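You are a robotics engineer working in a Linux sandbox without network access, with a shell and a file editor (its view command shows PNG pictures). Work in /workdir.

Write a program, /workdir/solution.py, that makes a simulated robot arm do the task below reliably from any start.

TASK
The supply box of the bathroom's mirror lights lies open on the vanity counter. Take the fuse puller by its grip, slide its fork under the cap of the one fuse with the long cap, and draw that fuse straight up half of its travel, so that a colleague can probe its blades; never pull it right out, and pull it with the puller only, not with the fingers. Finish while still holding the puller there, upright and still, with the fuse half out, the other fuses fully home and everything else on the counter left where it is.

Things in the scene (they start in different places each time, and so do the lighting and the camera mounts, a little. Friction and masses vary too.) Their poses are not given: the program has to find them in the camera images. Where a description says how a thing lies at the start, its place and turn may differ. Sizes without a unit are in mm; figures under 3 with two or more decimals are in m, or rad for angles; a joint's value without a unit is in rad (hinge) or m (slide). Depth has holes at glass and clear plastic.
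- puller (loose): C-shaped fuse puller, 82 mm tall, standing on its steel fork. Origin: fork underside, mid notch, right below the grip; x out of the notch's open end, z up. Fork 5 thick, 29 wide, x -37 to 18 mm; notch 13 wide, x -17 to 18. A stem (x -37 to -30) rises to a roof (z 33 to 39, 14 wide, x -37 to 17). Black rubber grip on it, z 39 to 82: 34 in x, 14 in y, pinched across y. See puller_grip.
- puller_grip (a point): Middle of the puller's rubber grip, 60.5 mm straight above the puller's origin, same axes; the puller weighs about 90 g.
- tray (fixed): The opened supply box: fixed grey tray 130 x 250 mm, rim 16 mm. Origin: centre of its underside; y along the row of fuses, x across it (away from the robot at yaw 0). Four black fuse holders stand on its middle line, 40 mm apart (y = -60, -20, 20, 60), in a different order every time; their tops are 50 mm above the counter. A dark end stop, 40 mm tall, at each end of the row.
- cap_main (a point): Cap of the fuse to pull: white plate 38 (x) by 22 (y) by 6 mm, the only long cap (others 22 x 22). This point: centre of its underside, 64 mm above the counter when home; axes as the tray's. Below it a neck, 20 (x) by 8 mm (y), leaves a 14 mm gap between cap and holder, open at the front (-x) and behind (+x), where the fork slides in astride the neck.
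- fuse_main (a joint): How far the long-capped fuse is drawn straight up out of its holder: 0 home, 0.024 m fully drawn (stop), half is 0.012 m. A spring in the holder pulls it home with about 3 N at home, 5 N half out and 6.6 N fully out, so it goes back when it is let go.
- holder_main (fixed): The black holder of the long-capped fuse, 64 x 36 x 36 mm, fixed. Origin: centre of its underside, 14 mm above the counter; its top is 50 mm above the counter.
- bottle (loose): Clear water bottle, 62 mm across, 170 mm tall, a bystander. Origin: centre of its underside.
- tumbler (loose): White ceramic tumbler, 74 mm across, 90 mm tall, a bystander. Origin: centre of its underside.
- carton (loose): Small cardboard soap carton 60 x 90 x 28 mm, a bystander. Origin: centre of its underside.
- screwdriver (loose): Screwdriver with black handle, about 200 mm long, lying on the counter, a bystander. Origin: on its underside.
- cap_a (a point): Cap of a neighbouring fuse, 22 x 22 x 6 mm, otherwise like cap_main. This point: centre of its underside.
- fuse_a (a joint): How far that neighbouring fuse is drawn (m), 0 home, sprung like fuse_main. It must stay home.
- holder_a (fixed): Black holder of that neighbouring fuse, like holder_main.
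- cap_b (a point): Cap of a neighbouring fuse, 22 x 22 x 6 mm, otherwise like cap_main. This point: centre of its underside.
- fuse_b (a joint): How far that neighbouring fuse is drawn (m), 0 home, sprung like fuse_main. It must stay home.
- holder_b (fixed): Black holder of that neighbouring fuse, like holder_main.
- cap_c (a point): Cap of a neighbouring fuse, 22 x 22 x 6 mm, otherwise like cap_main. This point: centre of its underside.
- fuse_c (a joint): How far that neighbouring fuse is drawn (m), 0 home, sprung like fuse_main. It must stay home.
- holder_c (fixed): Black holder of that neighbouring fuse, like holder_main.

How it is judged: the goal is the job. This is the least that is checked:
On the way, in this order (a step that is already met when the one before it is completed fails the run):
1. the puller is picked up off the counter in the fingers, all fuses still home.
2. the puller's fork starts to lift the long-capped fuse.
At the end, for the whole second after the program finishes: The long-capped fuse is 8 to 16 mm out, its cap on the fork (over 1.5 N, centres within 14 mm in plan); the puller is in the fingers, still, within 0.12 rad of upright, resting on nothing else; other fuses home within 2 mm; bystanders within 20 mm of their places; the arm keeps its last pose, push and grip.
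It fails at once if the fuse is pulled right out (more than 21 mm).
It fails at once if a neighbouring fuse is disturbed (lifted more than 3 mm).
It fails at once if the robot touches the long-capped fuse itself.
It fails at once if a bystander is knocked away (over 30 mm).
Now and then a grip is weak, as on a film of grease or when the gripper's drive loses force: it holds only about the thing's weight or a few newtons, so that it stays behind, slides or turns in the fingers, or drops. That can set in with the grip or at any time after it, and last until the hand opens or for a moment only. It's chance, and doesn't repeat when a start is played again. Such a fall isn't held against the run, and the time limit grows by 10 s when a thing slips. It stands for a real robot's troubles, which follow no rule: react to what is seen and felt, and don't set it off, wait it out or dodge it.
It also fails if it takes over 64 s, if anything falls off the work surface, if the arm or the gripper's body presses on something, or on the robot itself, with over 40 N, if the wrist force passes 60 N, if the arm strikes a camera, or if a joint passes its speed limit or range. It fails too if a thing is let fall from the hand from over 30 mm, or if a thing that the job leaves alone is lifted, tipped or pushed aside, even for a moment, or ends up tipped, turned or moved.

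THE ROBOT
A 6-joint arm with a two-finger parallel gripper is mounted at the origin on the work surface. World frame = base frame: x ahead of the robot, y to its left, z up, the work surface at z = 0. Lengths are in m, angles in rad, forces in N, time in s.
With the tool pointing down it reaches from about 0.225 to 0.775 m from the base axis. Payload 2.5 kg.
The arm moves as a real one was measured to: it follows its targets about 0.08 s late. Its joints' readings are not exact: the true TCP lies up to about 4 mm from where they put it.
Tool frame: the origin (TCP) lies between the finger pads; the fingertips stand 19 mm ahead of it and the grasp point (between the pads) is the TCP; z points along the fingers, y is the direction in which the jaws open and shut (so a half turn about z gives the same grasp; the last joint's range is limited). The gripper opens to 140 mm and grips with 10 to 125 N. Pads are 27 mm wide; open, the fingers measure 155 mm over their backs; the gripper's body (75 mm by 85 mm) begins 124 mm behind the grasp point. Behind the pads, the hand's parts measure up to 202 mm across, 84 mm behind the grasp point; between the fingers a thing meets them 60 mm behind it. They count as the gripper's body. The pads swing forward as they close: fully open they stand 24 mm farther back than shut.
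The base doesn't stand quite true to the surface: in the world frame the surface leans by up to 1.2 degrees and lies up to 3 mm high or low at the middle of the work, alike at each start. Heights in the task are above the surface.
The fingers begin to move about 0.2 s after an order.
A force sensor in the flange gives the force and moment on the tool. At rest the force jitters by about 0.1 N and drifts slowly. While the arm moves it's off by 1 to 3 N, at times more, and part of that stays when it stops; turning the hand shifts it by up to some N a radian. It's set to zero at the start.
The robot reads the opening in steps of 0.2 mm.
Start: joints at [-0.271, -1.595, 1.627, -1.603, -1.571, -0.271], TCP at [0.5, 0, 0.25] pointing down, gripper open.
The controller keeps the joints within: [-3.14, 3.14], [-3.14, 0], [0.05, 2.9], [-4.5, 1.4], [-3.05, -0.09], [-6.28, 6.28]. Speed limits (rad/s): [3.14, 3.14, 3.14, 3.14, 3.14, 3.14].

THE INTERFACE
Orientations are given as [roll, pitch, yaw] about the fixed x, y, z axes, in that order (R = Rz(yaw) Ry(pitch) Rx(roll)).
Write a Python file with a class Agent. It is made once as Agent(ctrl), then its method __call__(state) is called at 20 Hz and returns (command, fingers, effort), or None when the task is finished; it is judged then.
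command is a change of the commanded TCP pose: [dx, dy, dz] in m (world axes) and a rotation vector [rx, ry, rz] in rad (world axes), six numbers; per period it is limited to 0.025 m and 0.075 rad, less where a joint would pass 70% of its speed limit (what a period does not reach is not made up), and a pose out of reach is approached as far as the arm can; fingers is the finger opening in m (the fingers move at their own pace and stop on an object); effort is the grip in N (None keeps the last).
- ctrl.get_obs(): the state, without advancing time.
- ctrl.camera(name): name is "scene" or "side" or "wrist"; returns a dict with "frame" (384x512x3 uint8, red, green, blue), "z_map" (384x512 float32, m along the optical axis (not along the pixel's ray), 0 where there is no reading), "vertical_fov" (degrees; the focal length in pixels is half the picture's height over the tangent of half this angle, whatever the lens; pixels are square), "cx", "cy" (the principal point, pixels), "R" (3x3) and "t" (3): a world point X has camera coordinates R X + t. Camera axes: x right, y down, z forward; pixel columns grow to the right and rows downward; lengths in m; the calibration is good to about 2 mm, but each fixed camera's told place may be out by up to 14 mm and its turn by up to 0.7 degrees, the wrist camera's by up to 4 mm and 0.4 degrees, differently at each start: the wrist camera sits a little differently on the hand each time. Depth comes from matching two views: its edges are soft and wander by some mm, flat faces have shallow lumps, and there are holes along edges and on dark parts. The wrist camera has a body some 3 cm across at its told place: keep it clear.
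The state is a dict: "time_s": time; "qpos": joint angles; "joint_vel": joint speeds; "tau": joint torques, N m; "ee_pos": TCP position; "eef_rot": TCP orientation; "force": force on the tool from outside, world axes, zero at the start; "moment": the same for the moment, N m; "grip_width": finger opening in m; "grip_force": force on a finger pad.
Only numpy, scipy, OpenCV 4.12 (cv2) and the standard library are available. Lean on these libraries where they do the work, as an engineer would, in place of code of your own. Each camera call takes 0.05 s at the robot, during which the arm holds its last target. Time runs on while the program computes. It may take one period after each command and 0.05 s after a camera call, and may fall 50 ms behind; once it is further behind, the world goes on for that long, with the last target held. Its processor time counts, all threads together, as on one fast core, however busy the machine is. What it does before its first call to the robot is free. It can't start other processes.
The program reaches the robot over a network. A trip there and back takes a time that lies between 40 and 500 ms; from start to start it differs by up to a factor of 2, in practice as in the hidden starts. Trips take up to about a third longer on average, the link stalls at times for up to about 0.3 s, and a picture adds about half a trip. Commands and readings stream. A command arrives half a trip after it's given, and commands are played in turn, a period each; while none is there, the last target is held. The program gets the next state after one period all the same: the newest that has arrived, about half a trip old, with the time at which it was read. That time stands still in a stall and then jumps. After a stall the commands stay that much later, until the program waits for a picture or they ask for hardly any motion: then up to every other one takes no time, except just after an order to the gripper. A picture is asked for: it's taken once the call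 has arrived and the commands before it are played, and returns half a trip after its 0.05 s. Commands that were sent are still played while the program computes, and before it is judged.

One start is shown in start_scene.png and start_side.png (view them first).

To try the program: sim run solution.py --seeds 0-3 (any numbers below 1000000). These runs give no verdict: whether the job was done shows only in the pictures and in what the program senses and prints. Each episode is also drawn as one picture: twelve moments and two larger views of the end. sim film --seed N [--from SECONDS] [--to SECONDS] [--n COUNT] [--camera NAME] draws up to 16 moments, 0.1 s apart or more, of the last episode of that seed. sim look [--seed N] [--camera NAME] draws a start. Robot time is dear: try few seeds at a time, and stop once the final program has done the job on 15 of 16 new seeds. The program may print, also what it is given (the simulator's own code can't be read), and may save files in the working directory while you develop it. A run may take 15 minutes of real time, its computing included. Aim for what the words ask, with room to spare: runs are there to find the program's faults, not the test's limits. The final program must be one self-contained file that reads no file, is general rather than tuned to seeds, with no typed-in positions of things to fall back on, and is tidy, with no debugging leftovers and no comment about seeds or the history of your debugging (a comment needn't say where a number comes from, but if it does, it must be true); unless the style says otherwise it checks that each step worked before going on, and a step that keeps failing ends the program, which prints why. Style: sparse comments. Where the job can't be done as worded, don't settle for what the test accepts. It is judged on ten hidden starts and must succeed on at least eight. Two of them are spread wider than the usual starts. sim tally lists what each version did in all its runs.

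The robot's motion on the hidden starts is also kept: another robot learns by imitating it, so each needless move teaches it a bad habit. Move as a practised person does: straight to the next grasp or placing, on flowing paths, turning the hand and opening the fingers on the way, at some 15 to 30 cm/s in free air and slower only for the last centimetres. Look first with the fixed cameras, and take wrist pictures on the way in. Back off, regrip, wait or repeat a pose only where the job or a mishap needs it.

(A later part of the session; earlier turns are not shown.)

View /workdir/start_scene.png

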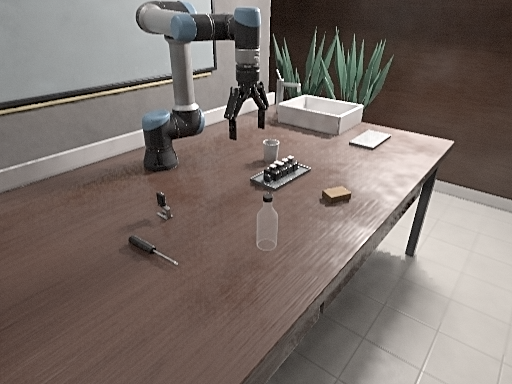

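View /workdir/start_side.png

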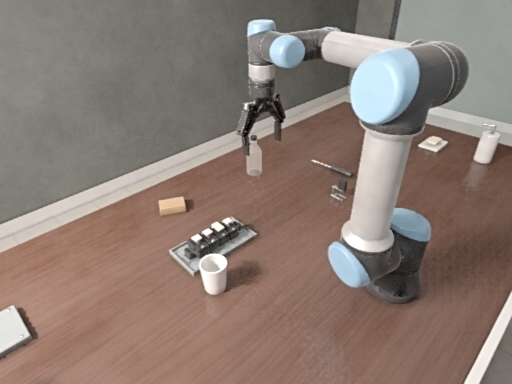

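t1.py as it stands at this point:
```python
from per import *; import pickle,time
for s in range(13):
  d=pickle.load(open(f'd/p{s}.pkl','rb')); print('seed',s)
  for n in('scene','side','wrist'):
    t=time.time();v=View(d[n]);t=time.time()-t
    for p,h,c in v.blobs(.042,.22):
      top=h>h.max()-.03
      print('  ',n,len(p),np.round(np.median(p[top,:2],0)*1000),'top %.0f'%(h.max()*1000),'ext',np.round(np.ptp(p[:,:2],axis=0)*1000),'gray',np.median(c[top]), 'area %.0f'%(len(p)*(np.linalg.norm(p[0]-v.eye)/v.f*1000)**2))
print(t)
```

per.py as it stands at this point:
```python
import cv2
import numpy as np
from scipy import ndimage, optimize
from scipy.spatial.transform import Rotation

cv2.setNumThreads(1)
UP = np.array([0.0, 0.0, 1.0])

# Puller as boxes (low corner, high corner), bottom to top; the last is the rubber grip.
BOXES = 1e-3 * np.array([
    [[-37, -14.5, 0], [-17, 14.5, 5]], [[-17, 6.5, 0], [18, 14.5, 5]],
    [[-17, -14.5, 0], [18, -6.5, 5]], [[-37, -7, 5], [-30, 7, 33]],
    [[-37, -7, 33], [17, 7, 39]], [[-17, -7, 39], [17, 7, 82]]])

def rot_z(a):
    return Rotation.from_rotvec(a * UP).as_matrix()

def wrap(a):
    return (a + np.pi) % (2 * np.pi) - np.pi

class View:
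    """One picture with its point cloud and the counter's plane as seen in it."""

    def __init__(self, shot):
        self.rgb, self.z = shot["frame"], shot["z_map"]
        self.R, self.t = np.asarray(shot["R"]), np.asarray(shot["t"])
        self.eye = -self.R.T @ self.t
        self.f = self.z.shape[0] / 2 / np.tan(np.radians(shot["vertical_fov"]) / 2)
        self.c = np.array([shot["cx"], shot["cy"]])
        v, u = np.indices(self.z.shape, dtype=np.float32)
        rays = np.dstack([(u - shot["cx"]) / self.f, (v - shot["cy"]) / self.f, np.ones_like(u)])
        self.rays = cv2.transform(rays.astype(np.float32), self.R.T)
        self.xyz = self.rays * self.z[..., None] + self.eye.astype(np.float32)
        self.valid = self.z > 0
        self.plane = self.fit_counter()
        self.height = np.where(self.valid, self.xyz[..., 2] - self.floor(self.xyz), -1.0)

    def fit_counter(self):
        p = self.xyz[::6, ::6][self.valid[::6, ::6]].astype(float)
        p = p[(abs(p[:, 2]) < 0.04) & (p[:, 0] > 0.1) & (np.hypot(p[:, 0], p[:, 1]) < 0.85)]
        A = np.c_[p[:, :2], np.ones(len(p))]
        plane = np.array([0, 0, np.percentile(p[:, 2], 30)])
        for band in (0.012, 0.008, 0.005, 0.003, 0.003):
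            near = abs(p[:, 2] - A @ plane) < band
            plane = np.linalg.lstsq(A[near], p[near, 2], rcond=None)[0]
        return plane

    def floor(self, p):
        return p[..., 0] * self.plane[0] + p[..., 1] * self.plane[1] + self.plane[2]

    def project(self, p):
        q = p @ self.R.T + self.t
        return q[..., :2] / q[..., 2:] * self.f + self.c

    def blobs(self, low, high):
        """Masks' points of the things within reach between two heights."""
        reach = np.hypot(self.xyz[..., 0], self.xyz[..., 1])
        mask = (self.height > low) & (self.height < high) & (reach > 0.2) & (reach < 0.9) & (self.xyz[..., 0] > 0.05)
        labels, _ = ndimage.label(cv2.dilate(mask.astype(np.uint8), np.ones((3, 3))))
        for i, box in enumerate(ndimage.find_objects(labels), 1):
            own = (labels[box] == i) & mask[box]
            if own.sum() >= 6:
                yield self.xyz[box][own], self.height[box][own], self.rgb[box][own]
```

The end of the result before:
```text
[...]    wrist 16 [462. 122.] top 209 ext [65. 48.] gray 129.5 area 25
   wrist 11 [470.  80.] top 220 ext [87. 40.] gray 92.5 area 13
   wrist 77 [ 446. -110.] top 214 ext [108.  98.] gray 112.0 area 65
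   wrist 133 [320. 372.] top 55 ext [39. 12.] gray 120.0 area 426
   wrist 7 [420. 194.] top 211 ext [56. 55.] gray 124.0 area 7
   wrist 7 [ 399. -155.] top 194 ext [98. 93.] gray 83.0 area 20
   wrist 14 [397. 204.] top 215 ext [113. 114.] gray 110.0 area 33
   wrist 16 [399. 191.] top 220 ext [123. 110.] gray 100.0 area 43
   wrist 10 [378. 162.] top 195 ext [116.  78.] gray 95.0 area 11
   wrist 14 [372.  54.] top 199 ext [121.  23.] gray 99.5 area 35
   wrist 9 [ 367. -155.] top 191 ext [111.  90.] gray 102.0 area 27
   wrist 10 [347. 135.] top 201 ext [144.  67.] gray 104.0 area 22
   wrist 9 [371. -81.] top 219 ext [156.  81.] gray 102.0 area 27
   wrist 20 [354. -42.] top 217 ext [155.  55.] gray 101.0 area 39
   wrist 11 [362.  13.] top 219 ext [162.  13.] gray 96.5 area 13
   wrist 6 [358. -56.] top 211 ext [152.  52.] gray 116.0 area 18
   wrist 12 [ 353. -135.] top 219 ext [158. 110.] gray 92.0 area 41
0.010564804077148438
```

```bash
cd /workdir; python3 - <<'E'
t=open('per.py').read()
t=t[:t.index('    def blobs')]
t+='''    def lumps(self, low, high, cell=0.008):
        """Points, heights and grey levels of each thing within reach between two heights."""
        box = np.ones((3, 3), np.uint8)
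        step = cv2.dilate(self.z, box) - cv2.erode(np.where(self.valid, self.z, 9), box)
        mask = (self.height > low) & (self.height < high) & (step < 0.06 * self.z)
        p, h, grey = self.xyz[mask], self.height[mask], self.rgb[mask].min(axis=1)
        reach = np.hypot(p[:, 0], p[:, 1])
        keep = (reach > 0.23) & (reach < 0.88) & (p[:, 0] > 0.1)
        p, h, grey = p[keep], h[keep], grey[keep]
        ij = tuple(((p[:, :2] + [0, 0.9]) / cell).astype(int).T)
        grid = np.zeros((int(0.9 / cell) + 1, int(1.8 / cell) + 1), np.uint8)
        grid[ij] = 1
        label = ndimage.label(cv2.dilate(grid, box[:2, :2]), box)[0][ij]
        for i in np.flatnonzero(np.bincount(label) >= 5):
            yield p[label == i], h[label == i], grey[label == i]


def footprint(p):
    """Centre, long axis, length and width of points in plan."""
    mean = p[:, :2].mean(axis=0)
    axes = np.linalg.eigh(np.cov(p[:, :2].T))[1][:, ::-1]
    lo, hi = np.percentile((p[:, :2] - mean) @ axes, [2, 98], axis=0)
    return mean + axes @ (lo + hi) / 2, axes[:, 0], *(hi - lo)


def spot_puller(views):
    """Plan position of the puller's grip in each view that shows it."""
    found = []
    for view in views:
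        for p, h, grey in view.lumps(0.042, 0.11):
            _, _, length, width = footprint(p)
            if length < 0.075 and width < 0.05 and 0.055 < h.max() < 0.1 and np.median(grey) < 110:
                area = len(p) * (np.linalg.norm(p[0] - view.eye) / view.f) ** 2
                found.append((view, np.median(p[:, :2], axis=0), min(area, 8e-4)))
    groups = [[b for b in found if np.linalg.norm(a[1] - b[1]) < 0.045] for a in found]
    best = max(groups, key=lambda g: sum(b[2] for b in g), default=[])
    return {view: xy for view, xy, _ in sorted(best, key=lambda b: b[2])}


def faces(boxes):
    """Corners, outward normal and box number of every face, side faces before top faces."""
    out = []
    for i, (lo, hi) in enumerate(boxes):
        for axis in range(3):
            for sign, level in ((-1, lo), (1, hi)):
                quad = np.tile(level, (4, 1))
                a, b = (axis + 1) % 3, (axis + 2) % 3
                quad[:, a], quad[:, b] = [lo[a], hi[a], hi[a], lo[a]], [lo[b], lo[b], hi[b], hi[b]]
                out.append((quad, sign * np.eye(3)[axis], i))
    return sorted(out, key=lambda f: (f[0][:, 2].max(), f[1][2]))

FACES = faces(BOXES)
QUADS = np.array([f[0] for f in FACES])
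NORMALS = np.array([f[1] for f in FACES])
SHADES = np.array([1 if i == len(BOXES) - 1 else 2 if n[2] else 3 for _, n, i in FACES])


def match_headings(view, xy, yaws, slack):
    """Per heading, how well the upright puller's outline explains the colours near xy, and where."""
    base = np.r_[xy, view.floor(np.asarray(xy))]
    mm = view.f / np.linalg.norm(base - view.eye)
    shrink = min(1.0, 700 / mm)
    centre = view.project(base + 0.035 * UP)
    half, play = int(0.062 * mm * shrink), int(slack * mm * shrink) + 1
    size = 2 * (half + play) + 1
    warp = np.c_[np.eye(2) * shrink, half + play - centre * shrink]
    patch = cv2.warpAffine(view.rgb, warp, (size, size)).astype(np.float32)
    near = (view.valid & (view.height > 0.12)).astype(np.uint8)
    seen = cv2.warpAffine(near, warp, (size, size), borderValue=1) == 0
    if seen.mean() < 0.3:
        return np.zeros(len(yaws)), np.tile(base, (len(yaws), 1))
    total = patch.sum(axis=2) + 30
    feat = np.dstack([np.log(total), 8 * (patch[..., 0] - patch[..., 2]) / total])
    feat = np.dstack([(feat - np.median(feat[seen], axis=0)) * seen[..., None], seen]).astype(np.float32)
    layers = cv2.split(feat)
    scores, places = [], []
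    for yaw in yaws:
        R = rot_z(yaw)
        quads = QUADS @ R.T + base
        front = np.einsum("ij,ij->i", NORMALS @ R.T, view.eye - quads[:, 0]) > 0
        pixels = ((view.project(quads) - centre) * shrink + half + 0.5) * 3 - 0.5
        art = np.zeros((3 * (2 * half + 1),) * 2, np.uint8)
        for quad, shade in zip(np.rint(pixels[front] * 16).astype(np.int32), SHADES[front]):
            cv2.fillConvexPoly(art, quad, int(shade), shift=4)
        gain = 0
        for shade in (1, 2, 3):
            mask = cv2.resize((art == shade).astype(np.float32), (2 * half + 1,) * 2, interpolation=cv2.INTER_AREA)
            light, hue, count = (cv2.matchTemplate(layer, mask, cv2.TM_CCORR) for layer in layers)
            gain = gain + (light ** 2 + np.minimum(hue, 0) ** 2) / (count + 1)
        _, best, _, at = cv2.minMaxLoc(gain)
        ray = view.R.T @ np.r_[(view.project(base) + (np.array(at) - play) / shrink - view.c) / view.f, 1]
        scores.append(best / (feat[..., :2] ** 2).sum())
        places.append(view.eye + ray * (base[2] - view.eye[2]) / ray[2])
    return np.array(scores), np.array(places)
'''
open('per.py','w').write(t)
E
cat > t1.py <<'E'
from per import *; import pickle,time
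yaws=np.radians(np.arange(0,360,15)); rows=[]
for s in range(13):
  d=pickle.load(open(f'd/p{s}.pkl','rb'))
  t=time.time();V={n:View(d[n]) for n in('scene','side','wrist')}
  sp=spot_puller(V.values()); t1=time.time()-t;o=[];tot=0;row=[]
  m=np.mean(list(sp.values()),0)
  for n,v in V.items():
    xy=sp.get(v,m)
    sc,pl=match_headings(v,xy,yaws,.02); i=sc.argmax(); tot=tot+sc
    o.append(f"{n} {'*' if v in sp else ' '}{np.round(pl[i,:2]*1000)} {np.degrees(yaws[i]):.0f} {sc[i]:.2f}/{sc[(i+12)%24]:.2f}")
    c=v.project(pl[i]+.035*UP); k=3.5 if n!='wrist' else 1.5
    row.append(cv2.warpAffine(v.rgb[...,::-1],np.c_[np.eye(2)*k,70-c*k],(140,140)))
  rows.append(np.vstack(row))
  print(s,*o,'| %.0f'%np.degrees(yaws[tot.argmax()]),'%.3f %.3f'%(t1,time.time()-t))
cv2.imwrite('v.png',np.hstack(rows))
E
python3 t1.py
```

View /workdir/v.png

```text
0 scene *[ 496. -271.] 300 0.42/0.27 side *[ 501. -270.] 300 0.32/0.24 wrist *[ 493. -273.] 300 0.74/0.51 | 300 0.103 1.835
1 scene *[ 486. -293.] 105 0.29/0.23 side *[ 482. -302.] 105 0.39/0.31 wrist *[ 476. -291.] 105 0.76/0.50 | 105 0.109 1.774
2 scene *[ 534. -291.] 345 0.55/0.49 side *[ 554. -282.] 0 0.50/0.39 wrist  [ 527. -295.] 15 0.85/0.40 | 0 0.040 1.714
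3 scene *[ 580. -260.] 135 0.33/0.26 side *[ 588. -261.] 135 0.17/0.16 wrist *[ 579. -262.] 120 0.86/0.66 | 135 0.038 1.745
4 scene *[ 443. -259.] 285 0.51/0.45 side *[ 446. -250.] 270 0.39/0.31 wrist *[ 447. -260.] 270 0.76/0.55 | 270 0.038 1.736
5 scene *[ 448. -306.] 90 0.46/0.37 side *[ 449. -295.] 90 0.37/0.32 wrist *[ 444. -301.] 90 0.80/0.60 | 90 0.057 1.771
6 scene *[ 601. -134.] 135 0.11/0.10 side *[ 649. -140.] 15 0.40/0.34 wrist *[ 604. -140.] 120 0.63/0.49 | 120 0.042 1.902
7 scene *[ 534. -114.] 180 0.45/0.43 side *[ 537. -101.] 195 0.65/0.47 wrist *[ 522. -115.] 195 0.69/0.50 | 195 0.092 1.969
8 scene *[ 433. -243.] 330 0.42/0.37 side *[ 416. -255.] 330 0.49/0.42 wrist *[ 411. -240.] 330 0.81/0.66 | 330 0.042 1.776
9 scene *[ 428. -266.] 45 0.58/0.49 side *[ 436. -250.] 45 0.49/0.32 wrist *[ 432. -272.] 45 0.86/0.67 | 45 0.040 1.728
10 scene *[ 461. -184.] 45 0.57/0.50 side *[ 450. -167.] 45 0.56/0.40 wrist *[ 445. -191.] 45 0.69/0.54 | 45 0.043 1.813
11 scene  [ 612. -184.] 270 0.41/0.36 side *[ 667. -188.] 75 0.28/0.27 wrist *[ 615. -179.] 285 0.59/0.48 | 285 0.042 1.893
12 scene *[ 385. -194.] 165 0.47/0.45 side *[ 395. -188.] 180 0.67/0.45 wrist *[ 376. -192.] 180 0.65/0.32 | 180 0.069 1.849
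```

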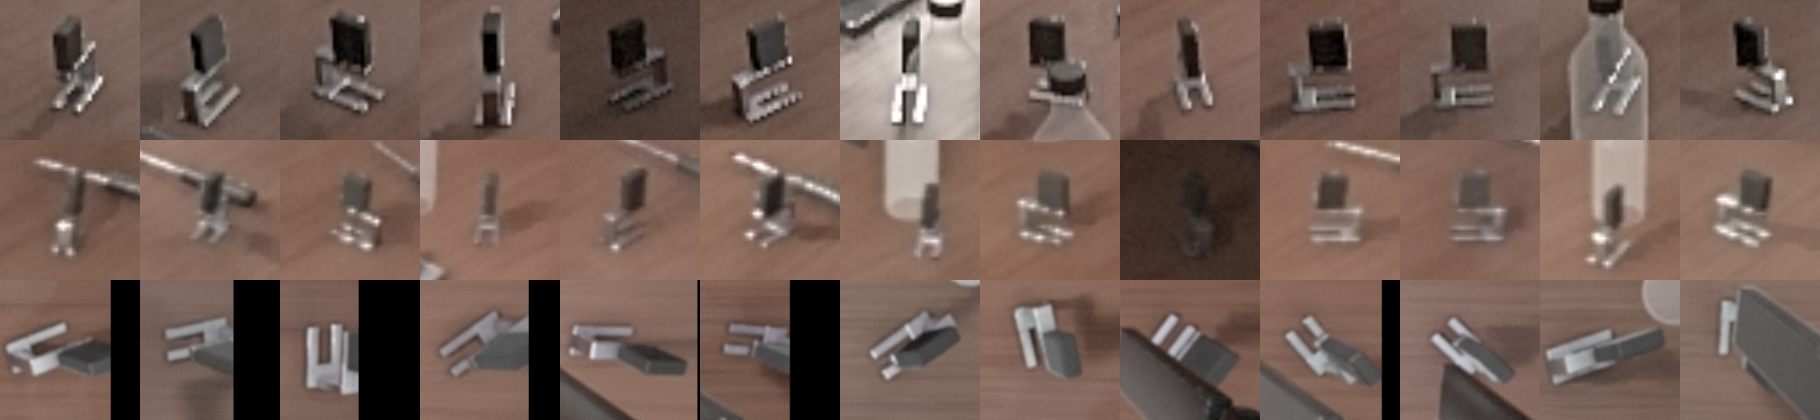

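```bash
cd /workdir; python3 - <<'E'
t=open('per.py').read()
t=t[:t.index('def match_headings')]
t+='''def match_headings(view, xy, yaws, slack, density=350):
    """Per heading, how well the upright puller's outline explains the colours near xy, and where."""
    base = np.r_[xy, view.floor(np.asarray(xy))]
    shrink = density * np.linalg.norm(base - view.eye) / view.f
    centre = view.project(base + 0.035 * UP)
    half, play = int(0.058 * density), int(slack * density)
    side, size = 2 * half + 1, 2 * (half + play) + 1
    warp = np.c_[np.eye(2) * shrink, half + play - centre * shrink]
    patch = cv2.warpAffine(cv2.GaussianBlur(view.rgb, (3, 3), 0.4 / shrink), warp, (size, size)).astype(np.float32)
    seen = cv2.warpAffine((view.height > 0.12).astype(np.uint8), warp, (size, size), borderValue=1) == 0
    if seen.mean() < 0.3:
        return np.zeros(len(yaws)), np.tile(base, (len(yaws), 1))
    total = patch.sum(axis=2) + 30
    light, hue = np.log(total), 8 * (patch[..., 0] - patch[..., 2]) / total
    layers = np.float32([light - np.median(light[seen]), hue - np.median(hue[seen]), np.ones_like(hue)]) * seen
    masks = []
    for yaw in yaws:
        R = rot_z(yaw)
        quads = QUADS @ R.T + base
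        front = np.einsum("ij,ij->i", NORMALS @ R.T, view.eye - quads[:, 0]) > 0
        pixels = ((view.project(quads) - centre) * shrink + half + 0.5) * 4 - 0.5
        art = np.zeros((4 * side, 4 * side, 3), np.uint8)
        for quad, shade in zip(np.rint(pixels[front]).astype(np.int32), SHADES[front]):
            cv2.fillConvexPoly(art, quad, (255 * np.eye(3)[shade]).tolist())
        masks.append(cv2.resize(art, (side, side), interpolation=cv2.INTER_AREA).reshape(-1, 3))
    windows = np.lib.stride_tricks.sliding_window_view(layers, (side, side), axis=(1, 2)).reshape(-1, side * side)
    light, hue, count = (windows @ (np.hstack(masks) / np.float32(255))).reshape(3, -1, len(yaws), 3)
    gain = ((light ** 2 + np.minimum(hue, 0) ** 2) / (count + 1)).sum(axis=2)
    shift = np.transpose(np.divmod(gain.argmax(axis=0), 2 * play + 1))[:, ::-1] - play
    return gain.max(axis=0) / (layers[:2] ** 2).sum(), view.unproject(view.project(base) + shift / shrink, 0.0)


def find_caps(view, lift=0.0):
    """White caps in a wrist picture as (centre of the top, long axis, length, width)."""
    level = (view.height > CAP_TOP - 0.007) & (view.height < CAP_TOP + 0.007 + lift)
    grey = cv2.min(view.rgb[..., 1], view.rgb[..., 2])
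    labels, _ = ndimage.label(cv2.morphologyEx(level.astype(np.uint8), cv2.MORPH_OPEN, np.ones((3, 3))))
    caps = []
    for i, box in enumerate(ndimage.find_objects(labels), 1):
        box = tuple(slice(max(s.start - 8, 0), s.stop + 8) for s in box)
        own = labels[box] == i
        if not 1.5e-4 < own.sum() * (np.median(view.z[box][own]) / view.f) ** 2 < 1.6e-3:
            continue
        core = cv2.erode(own.astype(np.uint8), np.ones((5, 5))) > 0
        if core.sum() < 10:
            continue
        halo = cv2.dilate(own.astype(np.uint8), np.ones((11, 11))) > 0
        white, dark = np.median(grey[box][core]), np.percentile(grey[box][halo & ~own], 35)
        if white < 1.3 * dark:
            continue
        fine = cv2.resize(grey[box], None, fx=4, fy=4, interpolation=cv2.INTER_LINEAR) > (0.6 * white + 0.4 * dark)
        fine &= cv2.resize(halo.astype(np.uint8), None, fx=4, fy=4, interpolation=cv2.INTER_NEAREST) > 0
        outline = max(cv2.findContours(fine.astype(np.uint8), cv2.RETR_EXTERNAL, cv2.CHAIN_APPROX_NONE)[0], key=cv2.contourArea)
        height = np.median(view.height[box][core])
        p = view.unproject((outline[:, 0] + 0.5) / 4 - 0.5 + [box[1].start, box[0].start], height)
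        centre, (a, b), angle = cv2.minAreaRect(np.float32(p[:, :2]))
        angle = np.radians(angle) + (np.pi / 2 if b > a else 0)
        caps.append((np.r_[centre, view.floor(np.array(centre)) + height], angle, max(a, b), min(a, b)))
    return caps
'''
t=t.replace("1 if i == len(BOXES) - 1 else 2 if n[2] else 3","0 if i == len(BOXES) - 1 else 1 if n[2] else 2")
t=t.replace("    def lumps",'''    def unproject(self, pixels, height):
        rays = np.c_[(pixels - self.c) / self.f, np.ones(len(pixels))] @ self.R
        drop = self.floor(self.eye) + height - self.eye[2]
        return self.eye + rays * (drop / (rays @ np.r_[-self.plane[:2], 1]))[:, None]

    def lumps''').replace("\n# Puller as","CAP_TOP = 0.070\n\n# Puller as")
open('per.py','w').write(t)
E
python3 t1.py | cut -c1-170
cat > t2.py <<'E'
from per import *; import pickle,time
for s in range(13):
  v=View(pickle.load(open(f'd/p{s}.pkl','rb'))['wrist']); t=time.time(); C=find_caps(v)
  print(s,'%.3f'%(time.time()-t),*[f"{np.round(c[0]*1000)} {np.degrees(c[1])%180:.0f} {c[2]*1000:.1f}x{c[3]*1000:.1f} h{1000*(c[0][2]-v.floor(c[0])):.1f}|" for c in C])
E
python3 t2.py
```

```text
0 scene *[ 493. -268.] 300 0.45/0.29 side *[ 504. -271.] 300 0.33/0.25 wrist *[ 492. -274.] 300 0.72/0.52 | 300 0.094 0.152
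1 scene *[ 487. -293.] 105 0.34/0.26 side *[ 481. -303.] 105 0.39/0.31 wrist *[ 476. -291.] 105 0.79/0.54 | 105 0.093 0.155
2 scene *[ 534. -290.] 345 0.57/0.51 side *[ 549. -279.] 0 0.53/0.41 wrist  [ 526. -296.] 15 0.85/0.41 | 0 0.071 0.136
3 scene *[ 580. -260.] 135 0.37/0.29 side *[ 587. -257.] 135 0.22/0.21 wrist *[ 580. -263.] 120 0.86/0.67 | 135 0.078 0.137
4 scene *[ 443. -259.] 285 0.58/0.50 side *[ 447. -252.] 270 0.42/0.33 wrist *[ 447. -262.] 270 0.74/0.55 | 270 0.057 0.093
5 scene *[ 447. -302.] 90 0.46/0.37 side *[ 448. -292.] 90 0.39/0.34 wrist *[ 445. -302.] 90 0.80/0.61 | 90 0.042 0.078
6 scene *[ 600. -137.] 135 0.15/0.13 side *[ 647. -139.] 15 0.43/0.37 wrist *[ 604. -141.] 120 0.66/0.52 | 120 0.042 0.078
7 scene *[ 533. -113.] 180 0.48/0.45 side *[535. -99.] 195 0.67/0.48 wrist *[ 524. -113.] 195 0.68/0.51 | 195 0.045 0.079
8 scene *[ 434. -243.] 330 0.44/0.38 side *[ 415. -253.] 330 0.57/0.47 wrist *[ 411. -238.] 330 0.82/0.68 | 330 0.045 0.082
9 scene *[ 430. -271.] 0 0.60/0.52 side *[ 438. -248.] 45 0.52/0.34 wrist *[ 432. -272.] 45 0.85/0.67 | 45 0.045 0.084
10 scene *[ 461. -184.] 45 0.59/0.52 side *[ 454. -171.] 45 0.63/0.42 wrist *[ 445. -190.] 45 0.69/0.56 | 45 0.042 0.078
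11 scene  [ 613. -183.] 270 0.42/0.37 side *[ 668. -187.] 75 0.29/0.28 wrist *[ 615. -179.] 285 0.61/0.51 | 285 0.056 0.107
12 scene *[ 385. -194.] 165 0.49/0.47 side *[ 392. -188.] 180 0.68/0.45 wrist *[ 377. -191.] 180 0.67/0.31 | 180 0.059 0.117
0 0.006 [647.  72.  73.] 70 23.0x23.0 h69.9| [633.  35.  73.] 160 23.5x23.3 h69.8| [621.  -3.  72.] 159 45.7x23.5 h70.0| [604. -39.  72.] 69 23.4x23.3 h69.7|
1 0.006 [558. 123.  74.] 30 39.8x23.4 h69.9| [538. 158.  74.] 120 22.9x22.6 h69.7| [518. 192.  74.] 120 23.5x23.0 h69.8| [498. 227.  74.] 118 24.2x23.7 h69.6|
2 0.005 [558.  53.  71.] 180 38.5x23.0 h70.0| [558.  13.  70.] 90 22.9x22.6 h69.7| [558. 133.  71.] 90 22.6x22.3 h69.8| [558.  93.  71.] 90 23.0x22.6 h69.9|
3 0.006 [595. -37.  70.] 9 39.0x23.7 h70.3| [601. -77.  70.] 99 24.1x22.8 h70.2| [589.   2.  71.] 99 23.0x22.9 h70.3| [583.  42.  71.] 99 23.4x22.9 h70.2|
4 0.005 [498. 166.  68.] 14 44.8x23.5 h70.2| [491. 205.  69.] 104 23.9x23.5 h70.4| [481. 244.  68.] 104 24.3x23.7 h69.8| [471. 283.  69.] 15 24.2x23.5 h70.0|
5 0.006 [571. 207.  71.] 157 40.7x23.7 h69.8| [557. 170.  71.] 159 23.6x23.2 h69.6| [543. 133.  71.] 159 23.4x23.1 h69.7| [529.  95.  71.] 159 23.5x23.2 h69.5|
6 0.006 [421.  47.  76.] 2 40.1x23.1 h70.2| [424. -32.  75.] 92 23.0x22.6 h70.2| [423.   8.  75.] 1 23.0x22.9 h69.9| [420.  88.  76.] 92 23.5x22.5 h69.9|
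7 0.005 [549. 106.  74.] 96 22.9x22.8 h69.8| [537. 185.  74.] 7 44.8x23.1 h69.8| [544. 145.  74.] 6 22.9x22.6 h69.7| [535. 224.  74.] 5 24.4x22.7 h69.5|
8 0.006 [571. 149.  72.] 3 44.3x23.2 h70.0| [578.  70.  72.] 93 23.0x22.7 h69.9| [575. 110.  72.] 93 23.0x22.9 h70.0| [571. 190.  72.] 3 22.8x22.1 h69.7|
9 0.007 [583.  85.  74.] 80 22.5x22.4 h69.9| [576.  46.  74.] 80 22.6x22.5 h70.1| [562. -33.  73.] 170 38.7x23.4 h69.8| [569.   6.  74.] 80 22.7x22.4 h69.9|
10 0.006 [550. 163.  71.] 62 26.9x22.8 h69.8| [530. 126.  71.] 62 23.3x23.1 h69.5| [510.  92.  71.] 152 42.8x23.1 h69.7| [493.  56.  71.] 62 23.3x23.1 h70.2|
11 0.006 [526. 204.  73.] 55 24.1x23.3 h69.5| [502. 171.  73.] 145 41.0x23.4 h69.3| [481. 137.  73.] 56 22.7x22.6 h69.5| [459. 104.  73.] 145 23.3x22.9 h69.6|
12 0.005 [568. 214.  75.] 177 42.4x23.3 h70.0| [571. 254.  76.] 177 23.3x23.0 h70.1| [567. 174.  75.] 177 23.4x23.1 h70.1| [565. 134.  75.] 177 23.1x22.9 h70.1|
```

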